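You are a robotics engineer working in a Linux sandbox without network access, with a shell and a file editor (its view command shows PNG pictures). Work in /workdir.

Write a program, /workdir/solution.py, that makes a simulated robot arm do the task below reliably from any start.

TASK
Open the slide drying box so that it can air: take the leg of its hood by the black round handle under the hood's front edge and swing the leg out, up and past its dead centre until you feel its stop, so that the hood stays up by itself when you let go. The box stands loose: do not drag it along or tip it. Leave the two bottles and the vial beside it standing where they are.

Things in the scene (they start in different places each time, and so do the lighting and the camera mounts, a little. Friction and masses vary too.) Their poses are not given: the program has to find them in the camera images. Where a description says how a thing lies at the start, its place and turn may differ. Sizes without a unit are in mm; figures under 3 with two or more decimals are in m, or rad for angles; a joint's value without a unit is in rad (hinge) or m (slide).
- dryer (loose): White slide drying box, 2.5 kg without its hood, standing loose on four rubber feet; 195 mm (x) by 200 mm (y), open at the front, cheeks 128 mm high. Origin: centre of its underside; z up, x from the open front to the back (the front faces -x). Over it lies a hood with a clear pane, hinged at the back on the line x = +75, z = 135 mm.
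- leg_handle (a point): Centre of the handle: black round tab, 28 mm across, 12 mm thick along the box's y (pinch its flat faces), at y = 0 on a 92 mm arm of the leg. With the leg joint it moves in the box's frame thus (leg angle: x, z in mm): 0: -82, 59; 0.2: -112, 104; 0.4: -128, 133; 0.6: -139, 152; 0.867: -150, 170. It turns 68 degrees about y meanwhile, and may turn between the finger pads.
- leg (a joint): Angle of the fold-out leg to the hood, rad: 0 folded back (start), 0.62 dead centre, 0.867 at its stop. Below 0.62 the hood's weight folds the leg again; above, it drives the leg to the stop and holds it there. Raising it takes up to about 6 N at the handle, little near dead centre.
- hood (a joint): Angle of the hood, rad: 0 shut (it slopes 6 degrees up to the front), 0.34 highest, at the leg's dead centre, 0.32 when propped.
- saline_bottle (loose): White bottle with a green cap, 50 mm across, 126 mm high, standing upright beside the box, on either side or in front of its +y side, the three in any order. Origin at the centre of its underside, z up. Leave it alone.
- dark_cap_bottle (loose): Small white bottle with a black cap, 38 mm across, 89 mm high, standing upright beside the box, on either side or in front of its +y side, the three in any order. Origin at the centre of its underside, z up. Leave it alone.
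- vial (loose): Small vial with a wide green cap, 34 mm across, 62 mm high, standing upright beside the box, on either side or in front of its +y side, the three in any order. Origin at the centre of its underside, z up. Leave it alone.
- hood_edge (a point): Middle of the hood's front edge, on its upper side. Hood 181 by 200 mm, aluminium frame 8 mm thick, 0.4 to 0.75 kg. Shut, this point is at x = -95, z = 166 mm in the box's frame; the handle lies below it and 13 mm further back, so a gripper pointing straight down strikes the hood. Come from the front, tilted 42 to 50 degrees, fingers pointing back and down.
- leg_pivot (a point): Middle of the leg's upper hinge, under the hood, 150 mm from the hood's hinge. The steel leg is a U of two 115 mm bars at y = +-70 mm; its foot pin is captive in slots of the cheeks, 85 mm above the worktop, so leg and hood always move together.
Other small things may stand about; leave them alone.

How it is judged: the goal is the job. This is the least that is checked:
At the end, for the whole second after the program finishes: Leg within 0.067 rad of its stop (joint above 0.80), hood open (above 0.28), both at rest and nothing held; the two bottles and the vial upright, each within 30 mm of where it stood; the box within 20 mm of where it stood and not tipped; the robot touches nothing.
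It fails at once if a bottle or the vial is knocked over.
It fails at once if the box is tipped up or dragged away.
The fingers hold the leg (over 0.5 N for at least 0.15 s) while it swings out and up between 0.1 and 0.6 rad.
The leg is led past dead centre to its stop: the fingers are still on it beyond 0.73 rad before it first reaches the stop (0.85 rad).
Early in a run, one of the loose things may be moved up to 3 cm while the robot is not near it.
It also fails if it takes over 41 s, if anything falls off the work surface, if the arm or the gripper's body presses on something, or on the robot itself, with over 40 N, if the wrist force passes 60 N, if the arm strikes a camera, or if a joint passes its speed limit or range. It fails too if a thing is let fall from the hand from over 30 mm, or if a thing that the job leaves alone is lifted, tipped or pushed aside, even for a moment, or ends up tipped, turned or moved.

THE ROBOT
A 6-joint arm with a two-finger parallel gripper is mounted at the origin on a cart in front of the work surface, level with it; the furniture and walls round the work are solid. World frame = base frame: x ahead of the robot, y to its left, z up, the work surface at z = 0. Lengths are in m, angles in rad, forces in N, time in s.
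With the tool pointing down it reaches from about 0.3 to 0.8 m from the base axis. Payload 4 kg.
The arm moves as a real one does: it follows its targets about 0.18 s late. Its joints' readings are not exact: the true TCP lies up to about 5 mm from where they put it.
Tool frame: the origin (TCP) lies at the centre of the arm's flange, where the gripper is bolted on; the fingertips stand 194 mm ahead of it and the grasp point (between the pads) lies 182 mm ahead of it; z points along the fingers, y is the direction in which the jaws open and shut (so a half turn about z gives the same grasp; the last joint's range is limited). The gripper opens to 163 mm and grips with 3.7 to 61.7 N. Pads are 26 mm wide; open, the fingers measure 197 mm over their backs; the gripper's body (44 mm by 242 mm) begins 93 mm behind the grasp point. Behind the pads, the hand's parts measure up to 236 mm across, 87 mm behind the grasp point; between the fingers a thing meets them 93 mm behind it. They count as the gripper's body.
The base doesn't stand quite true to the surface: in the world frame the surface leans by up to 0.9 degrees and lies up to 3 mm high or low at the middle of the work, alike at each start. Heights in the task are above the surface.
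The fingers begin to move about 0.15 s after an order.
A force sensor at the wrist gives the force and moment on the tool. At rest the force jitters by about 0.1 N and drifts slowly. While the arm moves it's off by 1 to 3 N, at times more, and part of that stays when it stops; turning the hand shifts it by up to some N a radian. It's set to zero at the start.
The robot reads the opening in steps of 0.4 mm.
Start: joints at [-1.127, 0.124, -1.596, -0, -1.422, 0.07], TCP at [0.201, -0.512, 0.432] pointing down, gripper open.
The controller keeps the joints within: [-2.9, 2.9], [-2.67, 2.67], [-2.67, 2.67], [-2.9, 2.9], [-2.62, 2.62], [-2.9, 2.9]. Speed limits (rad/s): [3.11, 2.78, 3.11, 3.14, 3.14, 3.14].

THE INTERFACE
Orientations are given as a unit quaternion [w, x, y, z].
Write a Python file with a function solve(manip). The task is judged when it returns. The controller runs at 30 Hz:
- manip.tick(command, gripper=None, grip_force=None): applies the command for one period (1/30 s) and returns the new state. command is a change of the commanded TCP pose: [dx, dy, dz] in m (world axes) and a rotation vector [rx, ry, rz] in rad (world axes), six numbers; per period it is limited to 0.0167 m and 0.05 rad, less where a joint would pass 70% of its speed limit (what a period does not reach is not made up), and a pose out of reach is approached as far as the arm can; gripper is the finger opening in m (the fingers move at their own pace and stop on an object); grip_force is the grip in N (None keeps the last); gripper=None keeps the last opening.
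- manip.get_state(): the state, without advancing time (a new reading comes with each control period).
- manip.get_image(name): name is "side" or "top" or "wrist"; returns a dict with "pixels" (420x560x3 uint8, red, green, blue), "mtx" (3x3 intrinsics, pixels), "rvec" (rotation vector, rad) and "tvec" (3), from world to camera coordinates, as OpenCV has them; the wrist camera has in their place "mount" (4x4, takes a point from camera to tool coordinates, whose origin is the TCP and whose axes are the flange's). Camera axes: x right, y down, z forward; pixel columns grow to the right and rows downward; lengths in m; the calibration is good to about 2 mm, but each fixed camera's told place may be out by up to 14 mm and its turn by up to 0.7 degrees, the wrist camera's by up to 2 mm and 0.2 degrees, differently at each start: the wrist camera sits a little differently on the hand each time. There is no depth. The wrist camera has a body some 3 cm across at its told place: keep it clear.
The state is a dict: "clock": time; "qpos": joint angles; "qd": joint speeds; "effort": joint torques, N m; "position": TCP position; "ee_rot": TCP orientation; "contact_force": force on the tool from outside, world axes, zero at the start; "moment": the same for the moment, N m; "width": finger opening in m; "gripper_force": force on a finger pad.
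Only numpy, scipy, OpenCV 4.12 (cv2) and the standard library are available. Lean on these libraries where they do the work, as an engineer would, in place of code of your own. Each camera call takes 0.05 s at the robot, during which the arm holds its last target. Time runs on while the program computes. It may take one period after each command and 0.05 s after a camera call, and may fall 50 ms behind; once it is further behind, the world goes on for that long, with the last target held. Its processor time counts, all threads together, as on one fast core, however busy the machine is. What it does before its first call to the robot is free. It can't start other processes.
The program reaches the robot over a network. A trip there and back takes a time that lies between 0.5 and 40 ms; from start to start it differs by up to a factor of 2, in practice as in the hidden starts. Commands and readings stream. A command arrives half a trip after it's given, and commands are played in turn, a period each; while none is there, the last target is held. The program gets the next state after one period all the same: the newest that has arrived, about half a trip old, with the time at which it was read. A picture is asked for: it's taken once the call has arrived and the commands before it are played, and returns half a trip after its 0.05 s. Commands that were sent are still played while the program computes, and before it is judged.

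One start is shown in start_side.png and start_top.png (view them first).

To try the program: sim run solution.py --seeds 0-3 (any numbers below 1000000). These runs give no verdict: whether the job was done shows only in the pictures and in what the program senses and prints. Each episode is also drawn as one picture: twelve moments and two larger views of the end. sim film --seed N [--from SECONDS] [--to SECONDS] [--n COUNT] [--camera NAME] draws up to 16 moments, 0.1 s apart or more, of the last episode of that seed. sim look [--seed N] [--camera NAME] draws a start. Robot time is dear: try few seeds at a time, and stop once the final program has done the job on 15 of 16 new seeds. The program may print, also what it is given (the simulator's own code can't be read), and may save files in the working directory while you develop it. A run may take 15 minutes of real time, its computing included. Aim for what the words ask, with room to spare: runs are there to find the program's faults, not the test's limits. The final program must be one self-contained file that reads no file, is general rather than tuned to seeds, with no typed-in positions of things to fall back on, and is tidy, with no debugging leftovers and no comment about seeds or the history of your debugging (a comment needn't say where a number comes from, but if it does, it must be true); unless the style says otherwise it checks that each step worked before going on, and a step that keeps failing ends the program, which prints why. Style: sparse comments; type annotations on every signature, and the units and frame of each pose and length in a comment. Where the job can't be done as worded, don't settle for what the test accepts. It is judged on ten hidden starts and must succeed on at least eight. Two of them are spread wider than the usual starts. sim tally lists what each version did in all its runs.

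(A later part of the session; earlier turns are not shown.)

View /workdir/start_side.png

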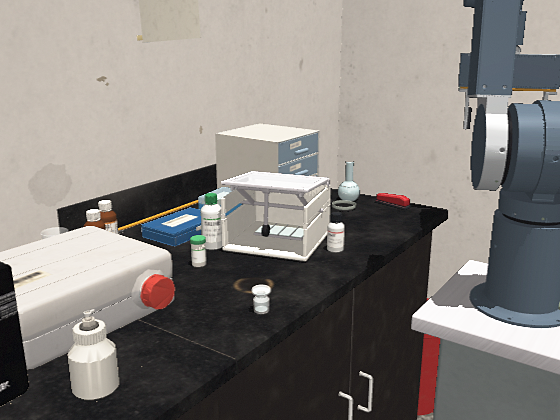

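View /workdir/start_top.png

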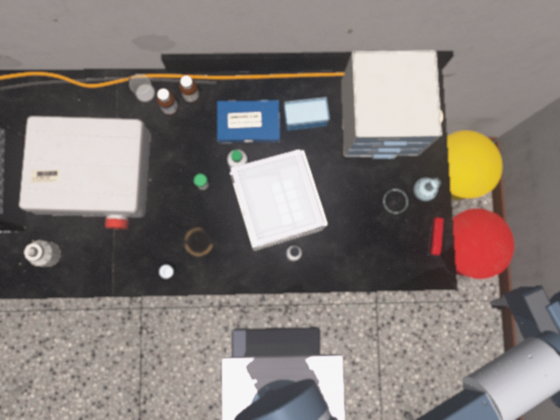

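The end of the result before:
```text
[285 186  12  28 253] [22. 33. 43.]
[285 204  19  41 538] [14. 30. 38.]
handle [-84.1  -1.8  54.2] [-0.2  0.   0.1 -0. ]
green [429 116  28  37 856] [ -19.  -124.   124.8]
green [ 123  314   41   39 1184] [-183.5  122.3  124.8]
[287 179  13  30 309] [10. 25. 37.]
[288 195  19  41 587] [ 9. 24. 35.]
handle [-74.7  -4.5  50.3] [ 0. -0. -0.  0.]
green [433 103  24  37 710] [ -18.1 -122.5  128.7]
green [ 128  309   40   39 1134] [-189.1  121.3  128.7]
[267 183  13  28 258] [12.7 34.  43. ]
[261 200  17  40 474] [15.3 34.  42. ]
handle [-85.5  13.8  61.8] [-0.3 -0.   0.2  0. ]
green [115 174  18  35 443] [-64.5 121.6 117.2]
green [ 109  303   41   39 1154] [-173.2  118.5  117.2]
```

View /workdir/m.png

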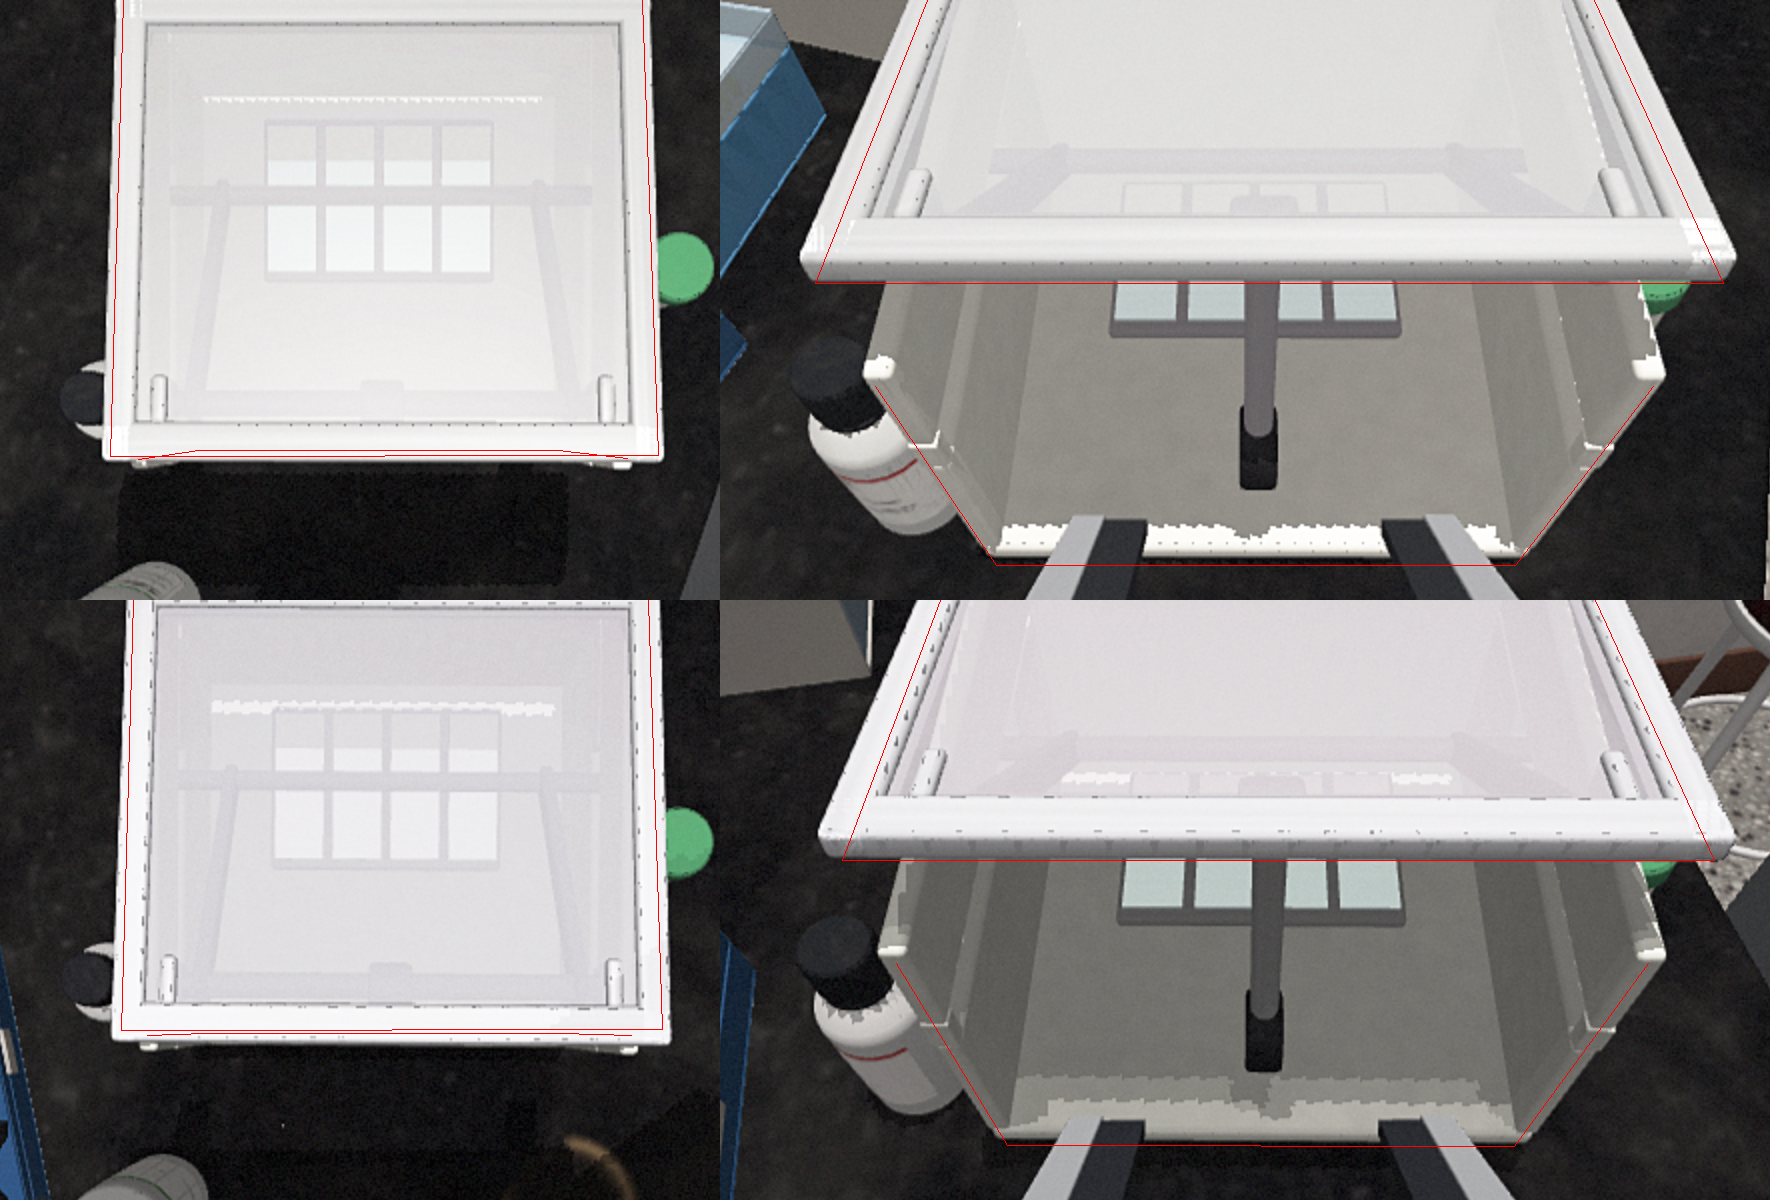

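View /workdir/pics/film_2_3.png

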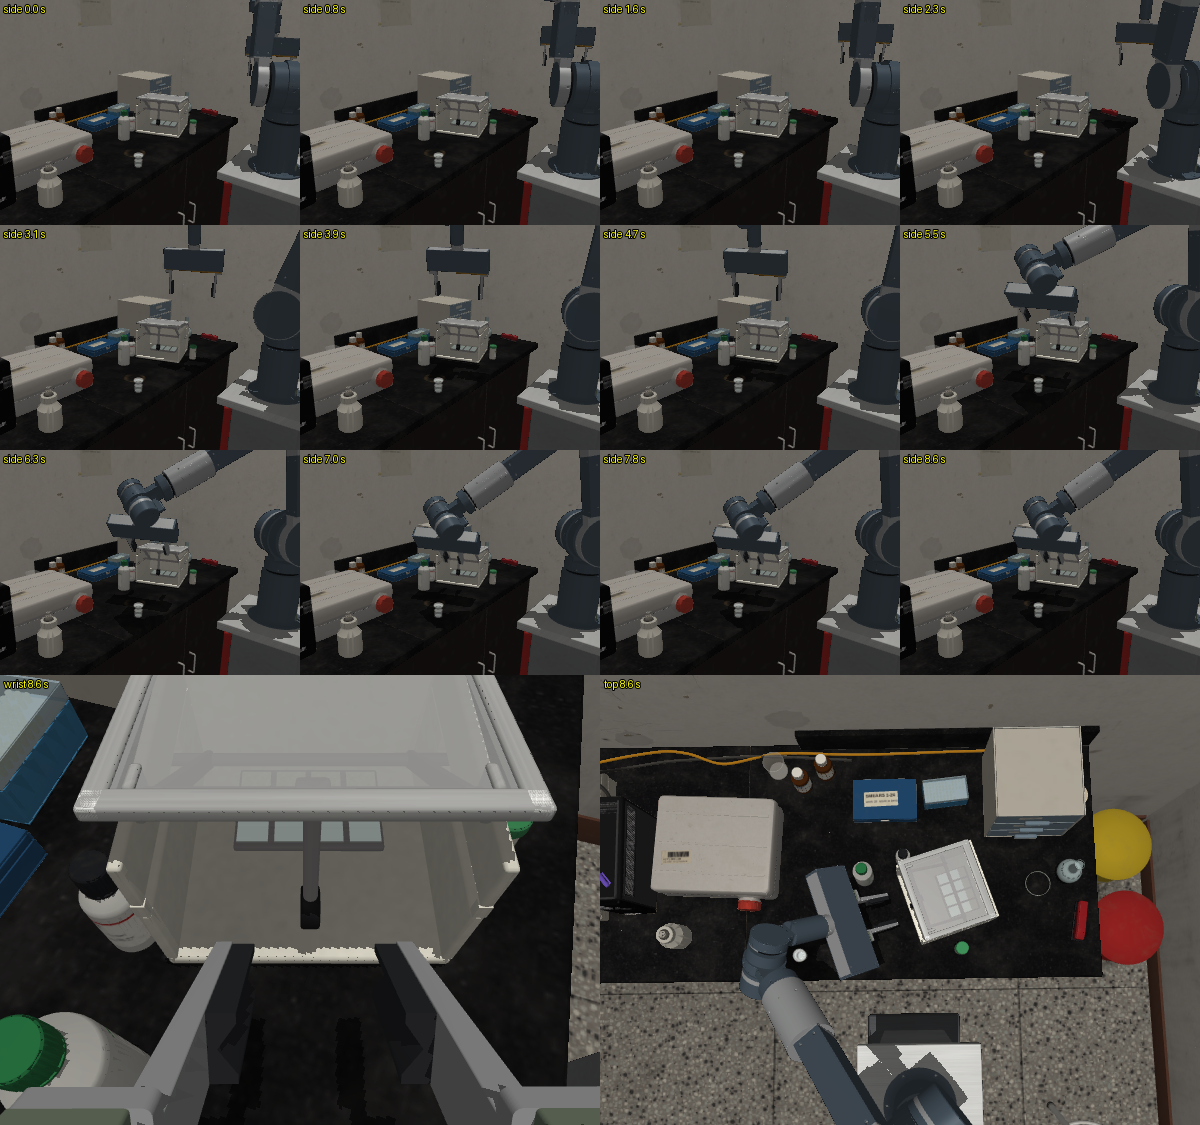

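```bash
cd /workdir; cat > geo.py <<'E'
import numpy as np,pickle,cv2,itertools
from scipy.spatial.transform import Rotation as R
from scipy.optimize import least_squares
np.set_printoptions(suppress=True,precision=2)
print('linkage')
for rot in np.linspace(0,1.187,13):
    z=85+115*np.cos(.963-rot);a=np.arcsin((z-135)/150);x=75-150*np.cos(a)
    h=np.array([x-92*np.sin(.085+rot),z-92*np.cos(.085+rot)])
    print(round(rot-a+.1047,3),h,round(h[0]-np.interp(h[1],[59,104,133,152,170],[-82,-112,-128,-139,-150]),1))
for t in (50,45,42,36,32,28):
    c,s=np.cos(np.radians(t)),np.sin(np.radians(t));print(t,'hood',round(-14*c+99*s-22),'cap',round(84*c-67*s-22))
def fk(q):
    r=R.identity();o=[]
    for a,s,x in zip('zyyzyz',(1,1,-1,1,-1,1),q): r=r*R.from_euler(a,s*x);o.append(r)
    return np.array([0,0,.2974])+o[0].apply([0,.0154,0])+o[1].apply([0,0,.362])+o[2].apply([0,0,.5095])+o[3].apply([0,-.054,0])+o[4].apply([0,0,.1487]),r*R.from_euler('z',np.pi)
for (x,y),yaw in itertools.product([(.45,-.12),(.45,.12),(.62,-.12),(.62,.12)],[-118,-100,-40]):
    B=R.from_euler('z',yaw,degrees=True);t=np.radians(43);r=B*R.from_matrix(np.array([[np.cos(t),0,np.sin(t)],[0,-1,0],[np.sin(t),0,-np.cos(t)]]).T)
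    o=[]
    for gp in([-.184,0,.169],[-.082,0,.059],[-.185,0,.21]):
        p=np.array([x,y,0])+B.apply(gp)-r.apply([0,0,.182])
        def f(q):
            a,b=fk(q);return np.r_[a-p,(b*r.inv()).as_rotvec()]
        s=least_squares(f,[.6,.5,-1.5,-.5,-1.6,2.4]);o+=[s.x,round(s.cost,5)]
    print(x,y,yaw,*o)
out=[]
d0,S=pickle.load(open('data/p0.pkl','rb'));d=pickle.load(open('data/p1_52882.pkl','rb'));d2=pickle.load(open('data/p1_48095.pkl','rb'))
for im,s in((d['side2'],d['V'][2][1]),(d['top2'],d['V'][2][1]),(d2['side2'],d2['V'][2][1])):
    r=R.from_quat(s['ee_rot'],scalar_first=True)
    C=np.array(list(itertools.product([-.022,.022],[-.121,.121],[.089,.025])))
    u=cv2.projectPoints(s['position']+r.apply(C),np.array(im['rvec']),np.array(im['tvec']),np.array(im['mtx']),None)[0][:,0]
    c=u.mean(0).astype(int)-75;I=cv2.resize(im['pixels'][c[1]:c[1]+150,c[0]:c[0]+150,::-1],None,fx=4,fy=4,interpolation=cv2.INTER_CUBIC)
    for p in u: cv2.circle(I,tuple(((p-c)*4+1.5).astype(int).tolist()),2,(0,0,255),-1)
    out.append(I)
cv2.imwrite('m.png',np.hstack(out))
E
python3 geo.py
```

View /workdir/m.png

```text
linkage
0.0 [-81.99  59.  ] 0.0
0.038 [-89.78  69.23] -1.0
0.081 [-97.01  79.6 ] -1.3
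0.129 [-103.73   90.03] -1.0
0.182 [-109.99  100.41] -0.4
0.241 [-115.86  110.64] -0.2
0.307 [-121.39  120.62] -0.2
0.38 [-126.65  130.24] -0.2
0.46 [-131.68  139.43] 0.0
0.549 [-136.49  148.09] 0.2
0.646 [-141.09  156.13] 0.4
0.751 [-145.43  163.47] 0.6
0.865 [-149.45  170.04] 0.5
50 hood 45 cap -19
45 hood 38 cap -10
42 hood 34 cap -4
36 hood 25 cap 7
32 hood 19 cap 14
28 hood 12 cap 21
0.45 -0.12 -118 [ 0.41  0.62 -1.37 -0.45 -1.77  2.52] 0.0 [ 0.3   0.58 -1.67 -0.5  -1.49  2.56] 0.0 [ 0.41  0.58 -1.33 -0.46 -1.83  2.49] 0.0
0.45 -0.12 -100 [ 0.55  0.38 -1.7  -0.54 -1.61  2.43] 0.0 [ 0.4   0.41 -1.92 -0.63 -1.33  2.47] 0.0 [ 0.55  0.33 -1.67 -0.54 -1.68  2.39] 0.0
0.45 -0.12 -40 [ 0.93 -1.02 -2.81 -0.76 -1.45  1.76] 0.0 [ 0.39 -0.51 -2.83 -1.08 -0.75  1.89] 0.0 [ 0.94 -1.05 -2.74 -0.75 -1.53  1.7 ] 0.0
0.45 0.12 -118 [ 0.69  0.98 -0.8  -0.3  -2.06  2.7 ] 0.0 [ 0.63  0.82 -1.29 -0.3  -1.73  2.75] 0.0 [ 0.69  0.96 -0.75 -0.31 -2.12  2.68] 0.0
0.45 0.12 -100 [ 0.83  0.76 -1.14 -0.39 -1.88  2.59] 0.0 [ 0.75  0.68 -1.51 -0.42 -1.59  2.63] 0.0 [ 0.83  0.73 -1.11 -0.4  -1.94  2.56] 0.0
0.45 0.12 -40 [ 1.29 -0.11 -2.26 -0.68 -1.41  2.25] 0.0 [ 1.03  0.05 -2.38 -0.88 -1.06  2.31] 0.0 [ 1.3  -0.17 -2.22 -0.67 -1.49  2.19] 0.0
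0.62 -0.12 -118 [ 0.33  1.2  -0.47 -0.54 -2.01  2.28] 0.0 [ 0.24  1.   -1.   -0.54 -1.67  2.39] 0.0 [ 0.33  1.2  -0.38 -0.57 -2.08  2.24] 0.0
0.62 -0.12 -100 [ 0.43  0.79 -1.13 -0.6  -1.69  2.24] 0.0 [ 0.3   0.78 -1.38 -0.66 -1.43  2.3 ] 0.0 [ 0.43  0.76 -1.09 -0.61 -1.75  2.21] 0.0
0.62 -0.12 -40 [ 0.49 -0.34 -2.45 -0.91 -0.93  1.72] 0.0 [ 0.2   0.07 -2.38 -1.31 -0.58  2.  ] 0.0 [ 0.5  -0.4  -2.41 -0.85 -1.01  1.63] 0.0
0.62 0.12 -118 [ 0.57  1.45 -0.05 -0.45 -2.27  2.45] 0.00304 [ 0.51  1.35 -0.4  -0.42 -2.01  2.52] 0.0 [ 0.57  1.41 -0.05 -0.47 -2.3   2.43] 0.00357
0.62 0.12 -100 [ 0.68  1.44 -0.06 -0.57 -2.17  2.23] 0.0 [ 0.6   1.06 -0.92 -0.52 -1.72  2.41] 0.0 [ 0.68  1.4  -0.06 -0.59 -2.21  2.2 ] 3e-05
0.62 0.12 -40 [ 0.94  0.12 -2.03 -0.82 -1.2   2.03] 0.0 [ 0.72  0.33 -2.06 -1.01 -0.92  2.12] 0.0 [ 0.94  0.06 -2.   -0.79 -1.26  1.97] 0.0
```

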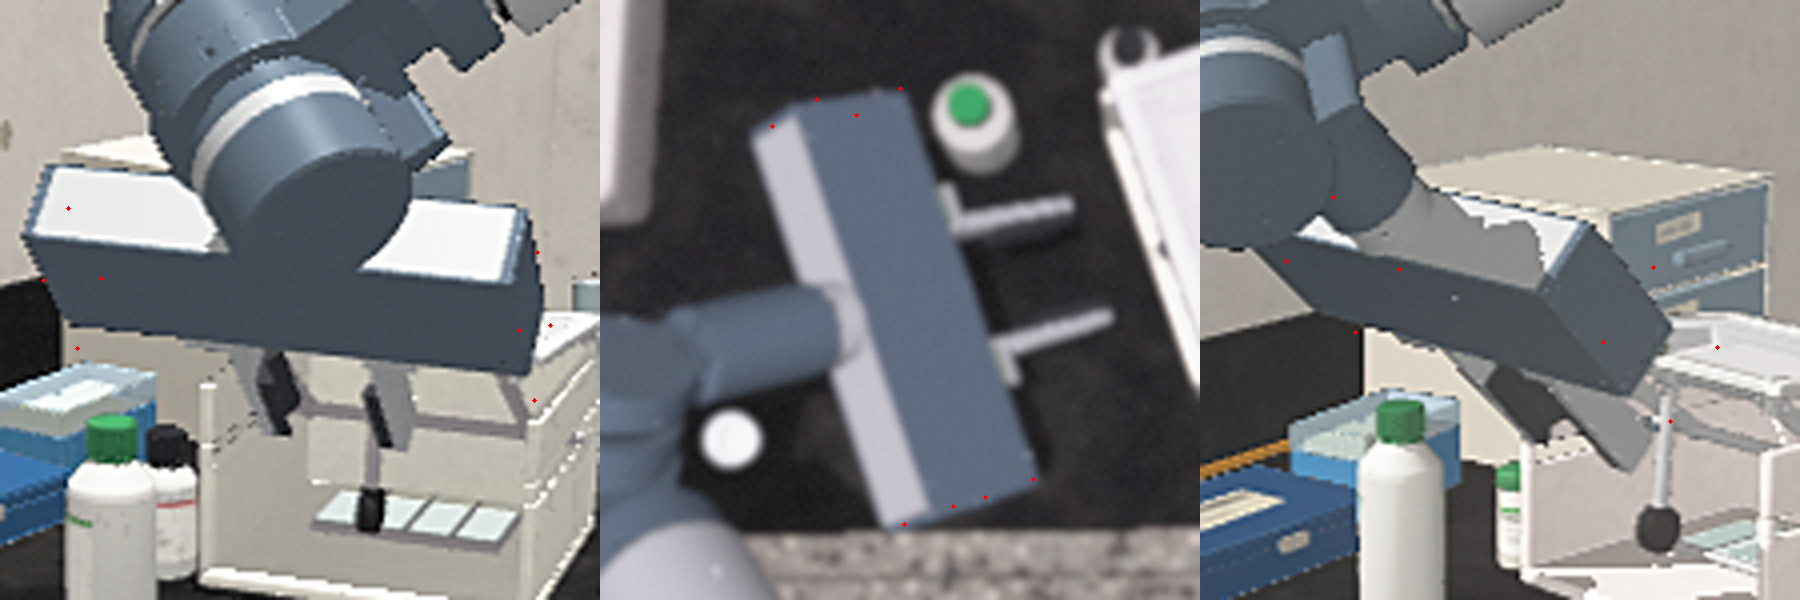

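```bash
cd /workdir; cat > solution.py <<'E'
"""Prop open the hood of the slide drying box by swinging its leg to the stop.

Units: m, rad, N, s; pixels where said.
Frames: world (robot base), box (origin under its centre, x to its back, z up),
tool (origin at the flange, z along the fingers, wrist camera on its +x side).
A pose is a 4x4 matrix. Tilt is the fingers' angle from straight down, towards box +x.
"""
from dataclasses import dataclass
from typing import Any

import cv2
import numpy as np
from scipy.interpolate import CubicSpline
from scipy.ndimage import map_coordinates
from scipy.optimize import least_squares
from scipy.spatial.transform import Rotation

Array = np.ndarray

PERIOD = 1 / 30  # s
LAST_RETRY = 23.0  # s, latest start of another attempt

# Box frame, m; hood angle in rad.
HANDLE_TRACK = np.array([[-82, 0, 59], [-112, 0, 104], [-128, 0, 133],
                         [-139, 0, 152], [-150, 0, 170]]) / 1000
HANDLE = HANDLE_TRACK[0]
HANDLE_DIAMETER, HANDLE_THICKNESS = 0.028, 0.012
HINGE = np.array([0.075, 0.0, 0.135])
HOOD_EDGE = np.array([-0.095, 0.0, 0.166])
HOOD_WIDTH, HOOD_THICKNESS = 0.200, 0.008
HOOD_SLOPE, HOOD_PROPPED = np.radians(6), 0.32
SALINE_HEIGHT, VIAL_HEIGHT = 0.126, 0.062
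SURVEY_POINT = np.array([-0.15, 0.0, 0.30])

# Handle position (box frame, m) against the distance it has travelled (m).
TRAVEL = np.r_[0, np.cumsum(np.linalg.norm(np.diff(HANDLE_TRACK, axis=0), axis=1))]
TRACK = CubicSpline(TRAVEL, HANDLE_TRACK)
STROKE = TRAVEL[-1]

# Tool frame, m.
GRASP_POINT = np.array([0.0, 0.0, 0.182])
BODY_CORNER = np.array([0.022, 0.121, 0.089])
OPENING = 0.042

# World frame, m: the arm's links, fitted to its joint and TCP readings.
SHOULDER = np.array([0.0, 0.0, 0.297])
WRIST_TO_FLANGE = 0.149
WRIST_REACH = (0.28, 0.85)

TILTS = np.radians(np.arange(44, 25, -1))  # rad, in order of preference
CAMERA_DOWN_TILT = np.radians(15)  # rad
CLEARANCE = 0.018  # m, wanted round the gripper's body
GRIP = 20.0  # N
STOP_FORCE = 3.5  # N
JAM_FORCE = 15.0  # N


class StepFailed(Exception):
    """A step's check did not pass."""


@dataclass
class View:
    pixels: Array
    intrinsics: Array  # pixels
    pose: Array  # camera in world, m

    def project(self, points: Array) -> Array:
        """World points (m) to pixels."""
        rays = transform(np.linalg.inv(self.pose), points) @ self.intrinsics.T
        return rays[..., :2] / rays[..., 2:]

    def onto_level(self, spots: Array, height: float) -> Array:
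        """Pixels to world points (m) at a world height (m)."""
        rays = np.c_[spots, np.ones(len(spots))] @ (self.pose[:3, :3] @ np.linalg.inv(self.intrinsics)).T
        return self.pose[:3, 3] + rays * (height - self.pose[2, 3]) / rays[:, 2:]

    def contains(self, spots: Array) -> Array:
        return np.all((spots > 3) & (spots < np.array(self.pixels.shape[1::-1]) - 4), axis=-1)


def make_pose(position: Array, rotation: Rotation) -> Array:
    """Pose in the frame of the position (m)."""
    pose = np.eye(4)
    pose[:3, :3], pose[:3, 3] = rotation.as_matrix(), position
    return pose


def transform(pose: Array, points: Array) -> Array:
    """Points (m) from a pose's own frame to its parent frame."""
    return points @ pose[:3, :3].T + pose[:3, 3]


def nudged(box: Array, change: Array) -> Array:
    """Box pose (world, m) moved by x, y, z (box frame, m) and yaw (rad)."""
    return box @ make_pose(change[:3], Rotation.from_rotvec([0, 0, change[3]]))


def hand_in_box(point: Array, tilt: float, standoff: float = 0.0) -> Array:
    """Tool pose (box frame, m) whose grasp point is standoff (m) short of a point (box frame, m)."""
    rotation = Rotation.from_euler("xy", [np.pi, -tilt])
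    return make_pose(point - rotation.apply(GRASP_POINT + [0, 0, standoff]), rotation)


def reachable(tool: Array) -> bool:
    """Whether the elbow is neither straight nor fully folded at a tool pose (world, m)."""
    wrist = transform(tool, np.array([0, 0, -WRIST_TO_FLANGE]))
    return bool(WRIST_REACH[0] < np.linalg.norm(wrist - SHOULDER) < WRIST_REACH[1])


class Arm:
    """Tool poses and forces are in the world frame (m, N)."""

    def __init__(self, manip: Any) -> None:
        self.manip = manip
        self.state = manip.get_state()
        self.target = self.pose()
        self.force_zero = np.zeros(3)

    def pose(self) -> Array:
        return make_pose(self.state["position"], Rotation.from_quat(self.state["ee_rot"], scalar_first=True))

    def force(self) -> Array:
        return self.state["contact_force"] - self.force_zero

    def way_to(self, goal: Array) -> Array:
        """Shift (m) and rotation vector (rad), world axes, from the commanded pose to the goal."""
        turn = Rotation.from_matrix(goal[:3, :3] @ self.target[:3, :3].T)
        return np.r_[goal[:3, 3] - self.target[:3, 3], turn.as_rotvec()]

    def step(self, change: Array, opening: float | None = None) -> None:
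        """One period: shift (m) and rotation vector (rad) in world axes, finger opening (m)."""
        self.state = self.manip.tick(change, opening, GRIP)
        rotation = Rotation.from_rotvec(change[3:]) * Rotation.from_matrix(self.target[:3, :3])
        self.target = make_pose(self.target[:3, 3] + change[:3], rotation)

    def drift(self, velocity: Array, opening: float | None = None) -> None:
        """One period at a velocity (world, m/s), with a finger opening (m)."""
        self.step(np.r_[velocity * PERIOD, 0, 0, 0], opening)

    def wait(self, seconds: float, opening: float | None = None) -> Array:
        """Hold still, with a finger opening (m); returns the mean force."""
        forces = []
        for _ in range(round(seconds / PERIOD)):
            self.step(np.zeros(6), opening)
            forces.append(self.force())
        return np.mean(forces, axis=0)

    def tare(self) -> None:
        self.force_zero = self.force_zero + self.wait(0.15)

    def move(self, goal: Array, speed: float = 0.24, opening: float | None = None,
             max_force: float = np.inf) -> None:
        """Straight move at a mean speed (m/s), with a finger opening (m); backs off on contact."""
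        way = self.way_to(goal)
        seconds = max(np.linalg.norm(way[:3]) / speed, np.linalg.norm(way[3:]) / 0.6, 0.6)
        shares = np.diff(-np.cos(np.linspace(0, np.pi, round(seconds / PERIOD) + 1)) / 2)
        for done, share in enumerate(shares):
            self.step(way * share, opening)
            if np.linalg.norm(self.force()) > max_force:
                for undo in shares[done::-1][:15]:
                    self.step(-way * undo)
                raise StepFailed("the hand met something on its way")
        self.wait(0.4)

    def look(self, camera: str) -> View:
        image = self.manip.get_image(camera)
        if camera == "wrist":
            self.step(np.zeros(6))
            pose = self.pose() @ image["mount"]
        else:
            pose = np.linalg.inv(make_pose(np.ravel(image["tvec"]), Rotation.from_rotvec(np.ravel(image["rvec"]))))
        return View(image["pixels"], np.array(image["mtx"]), pose)


def find_white_square(view: View) -> Array:
    """Rough box pose (world, m) from above; its yaw is known only up to quarter turns."""
    cell, height = 0.002, 0.145  # m: map of the arm's reach at the hood's level, world frame
    xs, ys = np.arange(0.2, 0.9, cell), np.arange(-0.6, 0.6, cell)
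    grid = np.stack(np.broadcast_arrays(xs, ys[:, None], height), axis=-1)
    plan = cv2.remap(view.pixels.min(axis=2), view.project(grid).astype(np.float32), None, cv2.INTER_LINEAR)
    plan = cv2.morphologyEx(plan, cv2.MORPH_CLOSE, np.ones((3, 3)))
    plan = cv2.morphologyEx(plan, cv2.MORPH_OPEN, cv2.getStructuringElement(cv2.MORPH_ELLIPSE, (35, 35)))
    squares = []
    for level in (0.5, 0.65, 0.8):
        mask = (plan > level * plan.max()).astype(np.uint8)
        for contour in cv2.findContours(mask, cv2.RETR_LIST, cv2.CHAIN_APPROX_SIMPLE)[0]:
            centre, sides, degrees = cv2.minAreaRect(contour)
            sizes = np.r_[sides, np.sqrt(cv2.contourArea(contour))] * cell
            squares.append((np.abs(sizes - HOOD_WIDTH).max(), centre, degrees))
    if not squares or min(squares)[0] > 0.025:
        raise StepFailed("no white square of the box's size is in view")
    _, (column, row), degrees = min(squares)
    return make_pose(np.array([xs[0] + column * cell, ys[0] + row * cell, 0]),
                     Rotation.from_euler("z", degrees, degrees=True))


def hood_outline(eye: Array, hood_angle: float) -> tuple[Array, Array]:
    """Points on the hood's sides and front as seen from the eye (box frame, m), and their tangents."""
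    turn = Rotation.from_euler("y", hood_angle)
    hood = make_pose(HINGE + turn.apply(HOOD_EDGE - HINGE), Rotation.from_euler("y", hood_angle + HOOD_SLOPE))
    front_face_seen = transform(np.linalg.inv(hood), eye)[0] < 0
    # Hood frame, m: origin at the middle of its upper front edge. The frame's edges are rounded.
    half, top = HOOD_WIDTH / 2, -0.002
    front = -HOOD_THICKNESS - top if front_face_seen else top
    lines = np.array([[[0.16, half, top], [0.01, half, top]],
                      [[0, 0.09, front], [0, -0.09, front]],
                      [[0.01, -half, top], [0.16, -half, top]]])
    points = transform(hood, np.linspace(lines[:, 0], lines[:, 1], 30, axis=1))
    return points.reshape(-1, 3), np.gradient(points, axis=1).reshape(-1, 3)


def match_outline(view: View, box: Array, span: int, hood_angle: float = 0.0) -> tuple[Array, Array, Array]:
    """For a box pose (world, m): outline points (box frame, m), their outward image normals,
    and the distance along each (pixels) to the strongest bright-to-dark edge within span pixels."""
    points, tangents = hood_outline(transform(np.linalg.inv(box), view.pose[:3, 3]), hood_angle)
    spots = view.project(transform(box, points))
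    along = view.project(transform(box, points + tangents)) - spots
    normals = along[:, ::-1] * [-1, 1] / np.linalg.norm(along, axis=1, keepdims=True)
    offsets = np.arange(-span, span + 0.1, 0.25)
    samples = spots[:, None] + normals[:, None] * offsets[:, None]
    white = cv2.GaussianBlur(view.pixels.min(axis=2).astype(np.float32), (0, 0), 0.8)
    falls = -np.gradient(map_coordinates(white, samples.T[::-1], order=1, mode="nearest").T, axis=1)
    falls = cv2.blur(falls, (5, 1))
    seen = view.contains(spots)
    if seen.sum() < 30:
        raise StepFailed("the hood is out of the wrist camera's view")
    return points[seen], normals[seen], offsets[falls.argmax(axis=1)][seen]


def outline_support(view: View, box: Array, hood_angle: float = 0.0, tolerance: float = 1.0) -> float:
    """Share of the outline within tolerance (pixels) of an image edge, for a box pose (world, m)."""
    return float(np.mean(np.abs(match_outline(view, box, 12, hood_angle)[2]) <= tolerance))


def find_handle(view: View, box: Array) -> Array:
    """Centre (pixels) of the black tab, near where a box pose (world, m) puts it."""
    point = transform(box, HANDLE)
    scale = view.intrinsics[0, 0] / np.linalg.norm(point - view.pose[:3, 3])  # pixels per m
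    value = cv2.blur(view.pixels.max(axis=2), (3, 3))
    surround = cv2.morphologyEx(value, cv2.MORPH_CLOSE, np.ones((1, round(3 * HANDLE_THICKNESS * scale) | 1)))
    mask = ((value < 0.45 * surround) & (surround > 60)).astype(np.uint8)
    mask = cv2.morphologyEx(mask, cv2.MORPH_OPEN, np.ones((5, 5)))
    tabs = []
    for contour in cv2.findContours(mask, cv2.RETR_EXTERNAL, cv2.CHAIN_APPROX_SIMPLE)[0]:
        left, top, width, height = cv2.boundingRect(contour)
        if 0.7 < width / scale / HANDLE_THICKNESS < 1.8 and height / scale > 0.6 * HANDLE_DIAMETER:
            # Measured from the lower rim: the leg's arm covers the upper one.
            tabs.append([left + width / 2 - 0.5, top + height - 0.5 - scale * HANDLE_DIAMETER / 2])
    misses = np.linalg.norm(np.reshape(tabs, (-1, 2)) - view.project(point), axis=1) / scale
    if not tabs or misses.min() > 0.015:
        raise StepFailed("the handle is not seen under the hood's front edge")
    return np.array(tabs[misses.argmin()])


def fit_box(view: View, box: Array, spans: tuple[int, ...], handle: Array | None = None) -> Array:
    """Box pose (world, m) refined on the hood's outline and, if given, the handle's pixel."""
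    for span in spans:
        points, normals, distances = match_outline(view, box, span)
        edges = view.project(transform(box, points)) + normals * distances[:, None]

        def residuals(change: Array) -> Array:
            pose = nudged(box, change)
            errors = np.sum((view.project(transform(pose, points)) - edges) * normals, axis=1)
            if handle is not None:
                errors = np.r_[errors, np.tile(view.project(transform(pose, HANDLE)) - handle, 40)]
            return np.r_[errors, pose[2, 3] / 0.003]

        change = least_squares(residuals, np.zeros(4), loss="soft_l1", f_scale=0.5, x_scale=0.01, ftol=1e-4).x
        box = nudged(box, change)
    return box


def checked(view: View, box: Array) -> Array:
    """The box pose (world, m), provided that the picture bears it out."""
    if outline_support(view, box, tolerance=3.0) < 0.55 or abs(box[2, 3]) > 0.018:
        raise StepFailed("the outline of the shut hood does not fit the picture")
    return box


def green_mask(view: View) -> Array:
    hsv = cv2.cvtColor(view.pixels, cv2.COLOR_RGB2HSV)
    return cv2.morphologyEx(cv2.inRange(hsv, (52, 80, 45), (88, 255, 255)), cv2.MORPH_OPEN, np.ones((7, 7)))


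def tall_caps(view: View, other: View, box: Array) -> Array:
    """Rim points (box frame, m) of the green caps in a view, for a box pose (world, m).
    A cap counts as the tall bottle's unless the other view shows that it is the vial's."""
    green = green_mask(other)

    def agreement(spots: Array, height: float) -> float:
        """Share of the pixels that are green in the other view too, put at a box-frame height (m)."""
        there = other.project(view.onto_level(spots, box[2, 3] + height))
        columns, rows = there[other.contains(there)].round().astype(int).T
        return np.count_nonzero(green[rows, columns]) / len(spots)

    rims = [np.empty((0, 3))]
    for contour in cv2.findContours(green_mask(view), cv2.RETR_EXTERNAL, cv2.CHAIN_APPROX_NONE)[0]:
        rim = contour[:, 0]
        core = (rim + rim.mean(axis=0)) / 2
        if agreement(core, VIAL_HEIGHT) < agreement(core, SALINE_HEIGHT) + 0.3:
            rims.append(view.onto_level(rim, box[2, 3] + SALINE_HEIGHT))
    return transform(np.linalg.inv(box), np.vstack(rims))


def body_gap(tool: Array, points: Array) -> float:
    """Least distance (m) from points to the gripper's body on its way in to a tool pose (box frame, m)."""
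    local = transform(np.linalg.inv(tool), points)
    local[:, :2] = np.abs(local[:, :2])
    return float(np.linalg.norm(np.maximum(local - BODY_CORNER, 0), axis=1).min())


def choose_tilt(box: Array, caps: Array) -> float:
    """Tilt (rad) that clears the hood and the caps (box frame, m), for a box pose (world, m)."""
    obstacles = np.vstack([caps, HOOD_EDGE, HOOD_EDGE - [0, 0, HOOD_THICKNESS]])
    gaps = {tilt: body_gap(hand_in_box(HANDLE, tilt), obstacles) for tilt in TILTS
            if reachable(box @ hand_in_box(HANDLE, tilt))
            and reachable(box @ hand_in_box(HANDLE_TRACK[-1], tilt, 0.02))}
    if not gaps:
        raise StepFailed("the handle's track is out of the arm's reach")
    tilt = list(gaps)[np.minimum(list(gaps.values()), CLEARANCE).argmax()]
    if gaps[tilt] < 0.005:
        raise StepFailed("the hand has no room between the hood and the tall bottle")
    print(f"tilt {np.degrees(tilt):.0f} degrees, {gaps[tilt] * 1000:.0f} mm of room round the hand")
    return tilt


def locate_box(arm: Arm) -> Array:
    """Box pose (world, m); the hood's slope, seen from straight above, tells its front."""
    quarter_turns = [np.array([0, 0, 0, k * np.pi / 2]) for k in range(4)]
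    square = find_white_square(arm.look("top"))
    square = max((nudged(square, turn) for turn in quarter_turns), key=lambda pose: pose[:3, 0] @ arm.target[:3, 0])
    overhead = np.array([-0.035, 0.0, 0.38])  # box frame, m
    arm.move(square @ hand_in_box(overhead, CAMERA_DOWN_TILT))
    view = arm.look("wrist")
    square = fit_box(view, square, (60, 20))
    boxes = [fit_box(view, nudged(square, turn), (20, 6)) for turn in quarter_turns]
    return checked(view, max(boxes, key=lambda box: outline_support(view, box)))


def survey(arm: Arm, box: Array) -> tuple[Array, float]:
    """Look from above and from the front; returns the box pose (world, m) and the tilt (rad)."""
    arm.move(box @ hand_in_box(SURVEY_POINT, CAMERA_DOWN_TILT), opening=OPENING)
    above = arm.look("wrist")
    box = checked(above, fit_box(above, box, (60, 20, 6)))
    lookouts = [box @ hand_in_box(HANDLE, tilt, 0.14) for tilt in TILTS if tilt > np.radians(33)]
    arm.move(next(filter(reachable, lookouts), lookouts[-1]))
    front = arm.look("wrist")
    if outline_support(front, box, tolerance=8.0) < 0.8:
        box = fit_box(front, box, (70, 30))
    box = fit_box(front, box, (12,))
    box = checked(front, fit_box(front, box, (6, 4), find_handle(front, box)))
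    return box, choose_tilt(box, np.vstack([tall_caps(above, front, box), tall_caps(front, above, box)]))


def give_way(force: Array) -> Array:
    """Velocity (m/s) that relieves a force (N) on the hand, in the same frame."""
    return np.clip(0.0004 * (force - np.clip(force, -1.0, 1.0)), -0.004, 0.004)


def take_handle(arm: Arm, box: Array, tilt: float) -> None:
    """Pinch the handle of the box (pose in world, m) at a tilt (rad)."""
    ready, grasp = box @ hand_in_box(HANDLE, tilt, 0.07), box @ hand_in_box(HANDLE, tilt)
    arm.move(ready, speed=0.12)
    arm.tare()
    grasp[:3, 3] += arm.target[:3, 3] - arm.state["position"]
    try:
        arm.move(grasp, speed=0.05, max_force=8.0)
        arm.tare()
        for _ in range(round(0.9 / PERIOD)):
            arm.drift(give_way(arm.force()), opening=0.0)
        if not holds_handle(arm):
            raise StepFailed(f"the fingers shut to {arm.state['width'] * 1000:.1f} mm, not on the handle")
    except StepFailed:
        arm.wait(0.5, OPENING)
        arm.move(ready, speed=0.1)
        raise


def holds_handle(arm: Arm) -> bool:
    return abs(arm.state["width"] - HANDLE_THICKNESS) < 0.003 and arm.state["gripper_force"] > GRIP / 4


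def lead(arm: Arm, box: Array, travel: float, speed: float) -> float:
    """One period at a speed (m/s) from a travel (m) along the track of the box (pose in world, m),
    yielding across it. Returns the force (N) that resists opening."""
    tangent = TRACK(min(travel, STROKE), 1)
    force = arm.force() @ box[:3, :3]
    arm.drift(box[:3, :3] @ (speed * tangent + give_way(force - (force @ tangent) * tangent)))
    return float(-arm.force() @ box[:3, :3] @ tangent)


def swing_leg(arm: Arm, box: Array) -> None:
    """Lead the held leg of the box (pose in world, m) until its stop is felt."""
    travel, slack = 0.0, np.inf  # m along the track; least resistance past dead centre, N
    resistances = []
    while travel < STROKE + 0.015:
        speed = np.interp(travel, [0, 0.01, STROKE - 0.025, STROKE - 0.004], [0.012, 0.035, 0.035, 0.005])
        resistances.append(lead(arm, box, travel, speed))
        travel += speed * PERIOD
        resistance = np.mean(resistances[-3:])
        if not holds_handle(arm):
            raise StepFailed("the handle slipped out of the fingers")
        if travel > STROKE - 0.012:
            slack = min(slack, resistance)
            if resistance > max(slack, 0) + STOP_FORCE:
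                print(f"stop felt with {resistance:.1f} N after {travel * 1000:.1f} mm of {STROKE * 1000:.1f}")
                for _ in range(4):
                    lead(arm, box, travel, -0.012)
                return
        if resistance > JAM_FORCE:
            for back in np.arange(travel, 0, -0.04 * PERIOD):
                lead(arm, box, back, -0.04)
            raise StepFailed("the leg jammed and was led back")
    raise StepFailed("no stop was felt at the end of the leg's swing")


def let_go(arm: Arm, box: Array) -> None:
    """Open the fingers and withdraw to above the front of the box (pose in world, m)."""
    arm.wait(0.6, OPENING)
    if arm.state["width"] < 2 * HANDLE_THICKNESS:
        raise RuntimeError("the fingers do not open")
    arm.move(arm.target @ make_pose(np.array([0.01, 0, -0.045]), Rotation.identity()), speed=0.08)  # tool frame, m
    arm.move(box @ hand_in_box(SURVEY_POINT, CAMERA_DOWN_TILT))


def confirm_propped(arm: Arm, box: Array) -> None:
    """Check that the hood of the box (pose in world, m) stands open by itself."""
    view = arm.look("wrist")
    support = outline_support(view, box, HOOD_PROPPED, tolerance=6.0)
    if support < 0.7:
        raise StepFailed("the hood is not seen standing open")
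    print(f"hood propped open: {support:.0%} of its outline is where it should be")


def solve(manip: Any) -> None:
    arm = Arm(manip)
    start, box = arm.target, None  # poses in world, m
    for attempt in range(1, 4):
        try:
            if box is None:
                box = locate_box(arm)
            box, tilt = survey(arm, box)
            take_handle(arm, box, tilt)
            try:
                swing_leg(arm, box)
            finally:
                let_go(arm, box)
            confirm_propped(arm, box)
            return
        except StepFailed as failure:
            print(f"attempt {attempt} failed: {failure}")
        if arm.state["clock"] > LAST_RETRY:
            break
        if box is None:
            arm.move(start)
    print("giving up: the box is not known to be open")
E
cat > wrap.txt <<'E'

_solve=solve
def solve(manip):
    import pickle
    L=[];I=[]
    class M:
        def get_state(s): return manip.get_state()
        def tick(s,c,g=None,f=None):
            st=manip.tick(c,g,f);L.append((np.array(c),g,st));return st
        def get_image(s,n): return manip.get_image(n)
    lk=Arm.look
    def look(a,c):
        v=lk(a,c);I.append((v.pixels,v.intrinsics,v.pose,a.state['clock']));return v
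    Arm.look=look
    global checked
    ck=checked;Bs=[]
    def checked(v,b):
        Bs.append(b);print('box',round(L[-1][2]['clock'],1),(b[:3,3]*1e3).round(1),np.degrees(np.arctan2(b[1,0],b[0,0])).round(2),round(outline_support(v,b),2),round(outline_support(v,b,tolerance=3),2));return ck(v,b)
    try: _solve(M())
    finally:
        Arm.look=lk;checked=ck
        n='/workdir/data/r_%d.pkl'%(int(I[0][0].sum())%100000);print(n);pickle.dump((L,I,Bs),open(n,'wb'))
E
cat > off.py <<'E'
from solution import *
import pickle,glob,time
for f in glob.glob('data/p1*'):
    d=pickle.load(open(f,'rb'));im=d['top']
    sq=find_white_square(View(im['pixels'],np.array(im['mtx']),np.linalg.inv(make_pose(im['tvec'],Rotation.from_rotvec(im['rvec'])))))
    sh=lambda b:((b[:3,3]*1e3).round(1),np.degrees(np.arctan2(b[1,0],b[0,0])).round(2))
    print(f,*sh(sq))
    b=make_pose(d['box'][0],Rotation.from_euler('z',d['box'][1]))
    V=[View(i['pixels'],np.array(i['mtx']),make_pose(s['position'],Rotation.from_quat(s['ee_rot'],scalar_first=True))@i['mount']) for i,s in d['V']]
    t=time.time();b=fit_box(V[0],b,(60,20,6));print(*sh(b),outline_support(V[0],b),time.time()-t)
    for v in V[1:]:
        b=fit_box(v,b,(12,4));print(*sh(b),outline_support(v,b),find_handle(v,b)-v.project(transform(b,HANDLE)))
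        b=fit_box(v,b,(6,4),find_handle(v,b));print('   ',*sh(b),outline_support(v,b))
    for c in tall_caps(V[0],V[1],b),tall_caps(V[1],V[0],b):
        print(c.min(0).round(3),c.max(0).round(3));choose_tilt(b,c)
E
python3 off.py
```

```text
data/p1_48095.pkl [483.2 -67.4   0. ] 80.13
[494.9 -69.3   3.3] -100.35 0.9333333333333333 0.04123401641845703
[494.9 -70.9   2. ] -100.21 0.898876404494382 [0.41196647 0.47724785]
    [494.9 -70.5   2.1] -100.04 0.898876404494382
[495.3 -70.5   2.6] -100.19 0.9090909090909091 [ 0.30511753 -0.98420222]
    [495.2 -71.    2.5] -100.11 0.8333333333333334
[-0.192  0.104  0.126] [-0.163  0.131  0.126]
tilt 30 degrees, 15 mm of room round the hand
[-0.196  0.096  0.126] [-0.165  0.128  0.126]
tilt 30 degrees, 16 mm of room round the hand
data/p1_52645.pkl [526.9  18.    0. ] 79.0
[521.1  15.6   4.1] -101.35 0.9777777777777777 0.03772473335266113
[520.   10.7   3.2] -101.43 1.0 [0.30147725 4.93984322]
    [521.   15.7   4. ] -101.34 0.6511627906976745
[520.4  10.4   3.6] -101.26 1.0 [0.27920214 6.29567713]
    [521.1  15.1   4.3] -101.36 0.53125
[-0.198 -0.129  0.126] [-0.002  0.132  0.126]
tilt 32 degrees, 19 mm of room round the hand
[-0.206  0.099  0.126] [-0.173  0.127  0.126]
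tilt 33 degrees, 18 mm of room round the hand
data/p1_52882.pkl [529.4 -78.2   0. ] 18.43
[527.3 -75.3   5.1] -71.72 0.9666666666666667 0.03781890869140625
[528.4 -80.    4.1] -71.71 0.9886363636363636 [-0.14878728  3.81807442]
    [527.2 -76.5   4.7] -71.86 0.6590909090909091
[528.7 -80.1   4.7] -71.55 0.984375 [0.44574402 6.50146842]
    [526.9 -75.4   5.4] -71.62 0.5454545454545454
[-0.195  0.102  0.126] [-0.164  0.134  0.126]
tilt 30 degrees, 16 mm of room round the hand
[-0.201  0.1    0.126] [-0.17   0.125  0.126]
tilt 31 degrees, 18 mm of room round the hand
```

```bash
cd /workdir; cat > off2.py <<'E'
from solution import *
import pickle,glob
out=[]
for f in sorted(glob.glob('data/p1*')):
    d=pickle.load(open(f,'rb'))
    b=make_pose(d['box'][0],Rotation.from_euler('z',d['box'][1]))
    V=[View(i['pixels'],np.array(i['mtx']),make_pose(s['position'],Rotation.from_quat(s['ee_rot'],scalar_first=True))@i['mount']) for i,s in d['V']]
    b=fit_box(V[0],b,(60,20,6));v=V[2]
    p,n,e=match_outline(v,b,12);u=v.project(transform(b,p))
    I=cv2.resize(v.pixels[...,::-1],None,fx=4,fy=4,interpolation=cv2.INTER_NEAREST)
    for a,c in zip(u,u+n*e[:,None]):
        cv2.circle(I,(a*4+1.5).astype(int).tolist(),2,(0,0,255),-1);cv2.circle(I,(c*4+1.5).astype(int).tolist(),2,(0,200,0),-1)
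    cv2.circle(I,(v.project(transform(b,HANDLE))*4+1.5).astype(int).tolist(),3,(0,0,255),-1)
    out.append(I[380:1000,100:1500])
cv2.imwrite('m.png',np.vstack(out[:2]))
E
python3 off2.py
```

View /workdir/m.png

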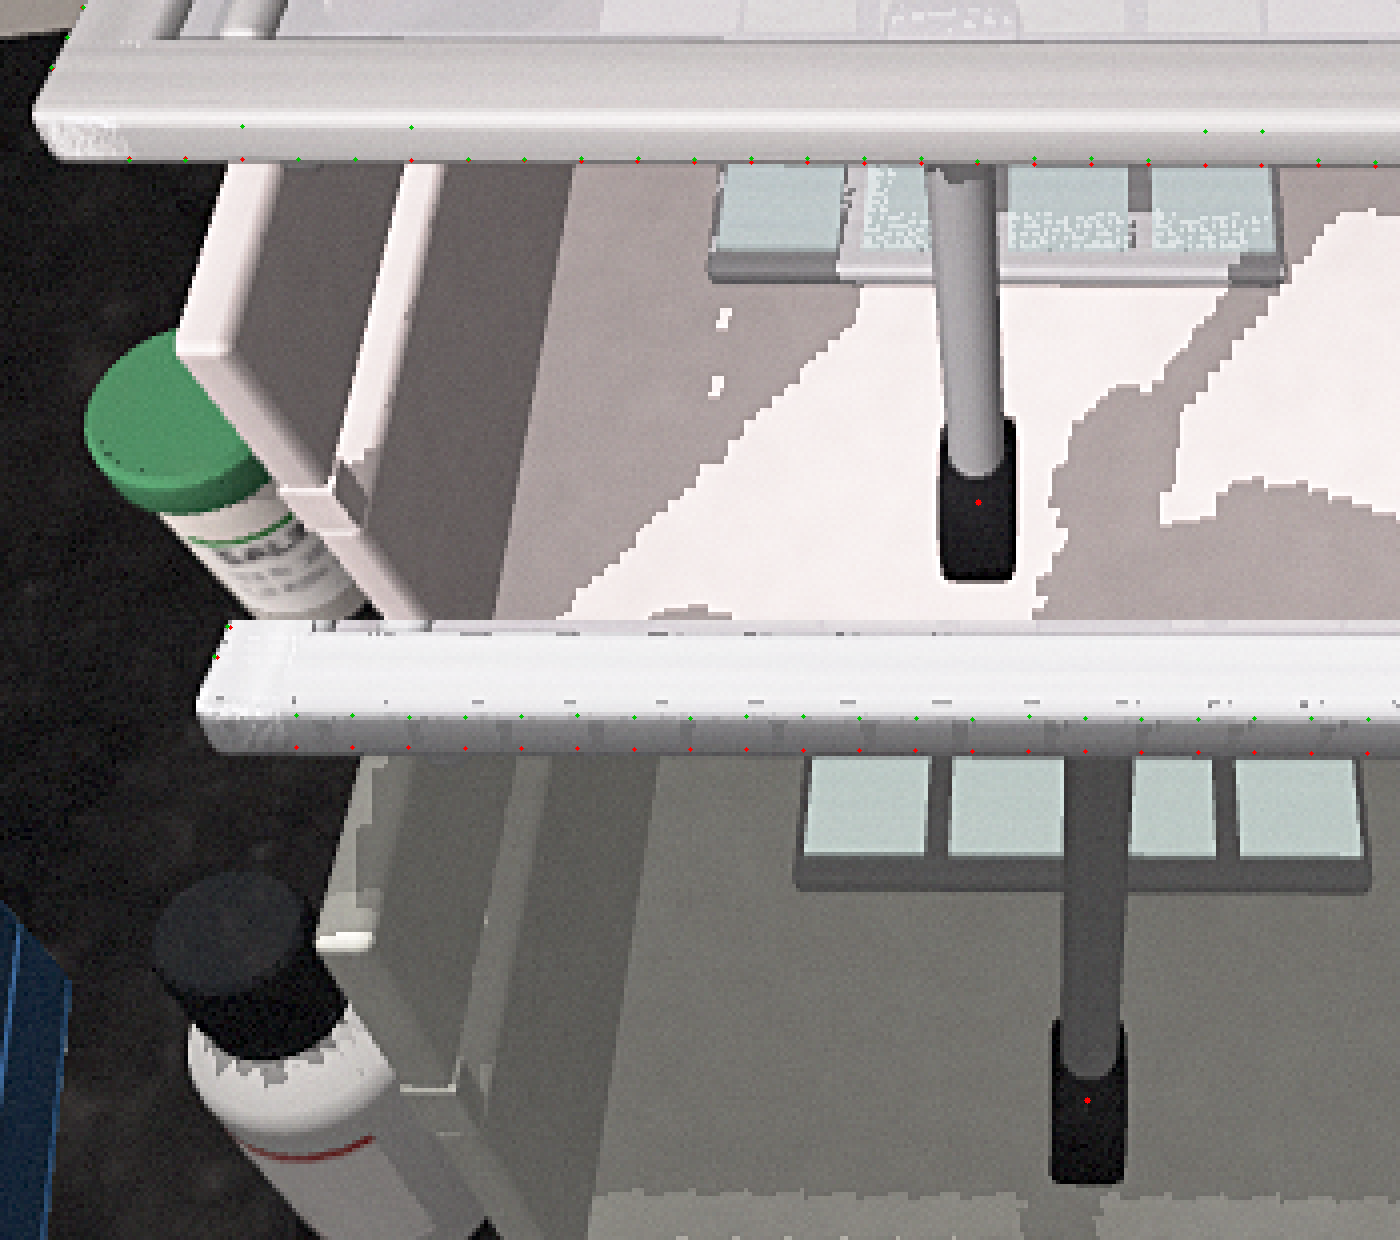

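```bash
cd /workdir; python3 - <<'E'
s=open('solution.py').read()
a=s.index('    front_face_seen =');b=s.index('    points = transform(hood, np.linspace')
s=s[:a]+'''    # Hood frame, m: origin at the middle of its upper front edge. Its edges are rounded.
    half, top = HOOD_WIDTH / 2, -0.002
    lines = np.array([[[0.16, half, top], [0.01, half, top]],
                      [[0.01, -half, top], [0.16, -half, top]],
                      [[0, 0.09, top], [0, -0.09, top]]])
    eye = transform(np.linalg.inv(hood), eye)
    if -eye[0] > 0.35 * eye[2]:
        # Seen from the front, shading on the front face outweighs its edge.
        lines = lines[:2]
'''+s[b:]
s=s.replace('''    if outline_support(front, box, tolerance=8.0) < 0.8:
        box = fit_box(front, box, (70, 30))
    box = fit_box(front, box, (12,))
    box = checked(front, fit_box(front, box, (6, 4),''','''    box = checked(front, fit_box(front, box, (20, 6),''')
open('solution.py','w').write(s)
s=open('off.py').read()
s=s.replace("b=fit_box(v,b,(12,4));","").replace("(6,4)","(20,6)");open('off.py','w').write(s)
E
python3 off.py; cat solution.py wrap.txt > dev.py; sim run dev.py --seeds 0
```

```text
data/p1_48095.pkl [483.2 -67.4   0. ] 80.13
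[495.  -69.    3.3] -100.33 0.9333333333333333 0.04058957099914551
[495.  -69.    3.3] -100.33 1.0 [ 0.41756382 -0.55178559]
    [494.9 -70.5   2. ] -100.1 1.0
[494.9 -70.5   2. ] -100.1 0.5135135135135135 [-0.59401619 -1.32447205]
    [495.2 -71.2   2.6] -100.07 0.9722222222222222
[-0.192  0.104  0.126] [-0.164  0.131  0.126]
tilt 30 degrees, 15 mm of room round the hand
[-0.196  0.096  0.126] [-0.165  0.128  0.126]
tilt 30 degrees, 16 mm of room round the hand
data/p1_52645.pkl [526.9  18.    0. ] 79.0
[521.2  15.9   4.3] -101.37 0.9777777777777777 0.040729522705078125
[521.2  15.9   4.3] -101.37 1.0 [0.33404053 0.44798079]
    [521.   16.1   3.7] -101.4 1.0
[521.   16.1   3.7] -101.4 0.6 [-0.18508336 -1.40349186]
    [521.2  15.3   4.2] -101.35 1.0
[-0.198 -0.129  0.126] [-0.002  0.132  0.126]
tilt 32 degrees, 19 mm of room round the hand
[-0.206  0.099  0.126] [-0.173  0.127  0.126]
tilt 32 degrees, 20 mm of room round the hand
data/p1_52882.pkl [529.4 -78.2   0. ] 18.43
[527.2 -75.1   5.2] -71.73 0.9666666666666667 0.041655778884887695
[527.2 -75.1   5.2] -71.73 0.9666666666666667 [ 0.27244681 -0.48496895]
    [527.  -76.1   4.6] -71.91 1.0
[527.  -76.1   4.6] -71.91 0.918918918918919 [0.74592707 0.42895311]
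    [526.9 -75.4   5.2] -71.6 1.0
[-0.195  0.102  0.126] [-0.164  0.134  0.126]
tilt 30 degrees, 16 mm of room round the hand
[-0.201  0.1    0.126] [-0.17   0.126  0.126]
tilt 31 degrees, 18 mm of room round the hand
seed 0: ran (20.72 s, 0.05 s of it while the program computed)
  peaks (forces smoothed over 0.04 s; joint_speed as a share of its limit): {'wrist_N': 12.26, 'joint_speed': 0.32}
  printed:
    box 3.6 [514.4  52.9   4. ] -70.11 0.93 0.96
    box 4.7 [511.2  61.8   4.5] -70.16 0.85 0.89
    box 6.2 [514.9  52.3   3.8] -69.84 1.0 1.0
    tilt 44 degrees, 33 mm of room round the hand
    stop felt with 6.5 N after 134.2 mm of 130.3
    hood propped open: 100% of its outline is where it should be
    /workdir/data/r_40801.pkl
seed 0 drawn, picture: /workdir/pics/film_5_0.png
1 run
```

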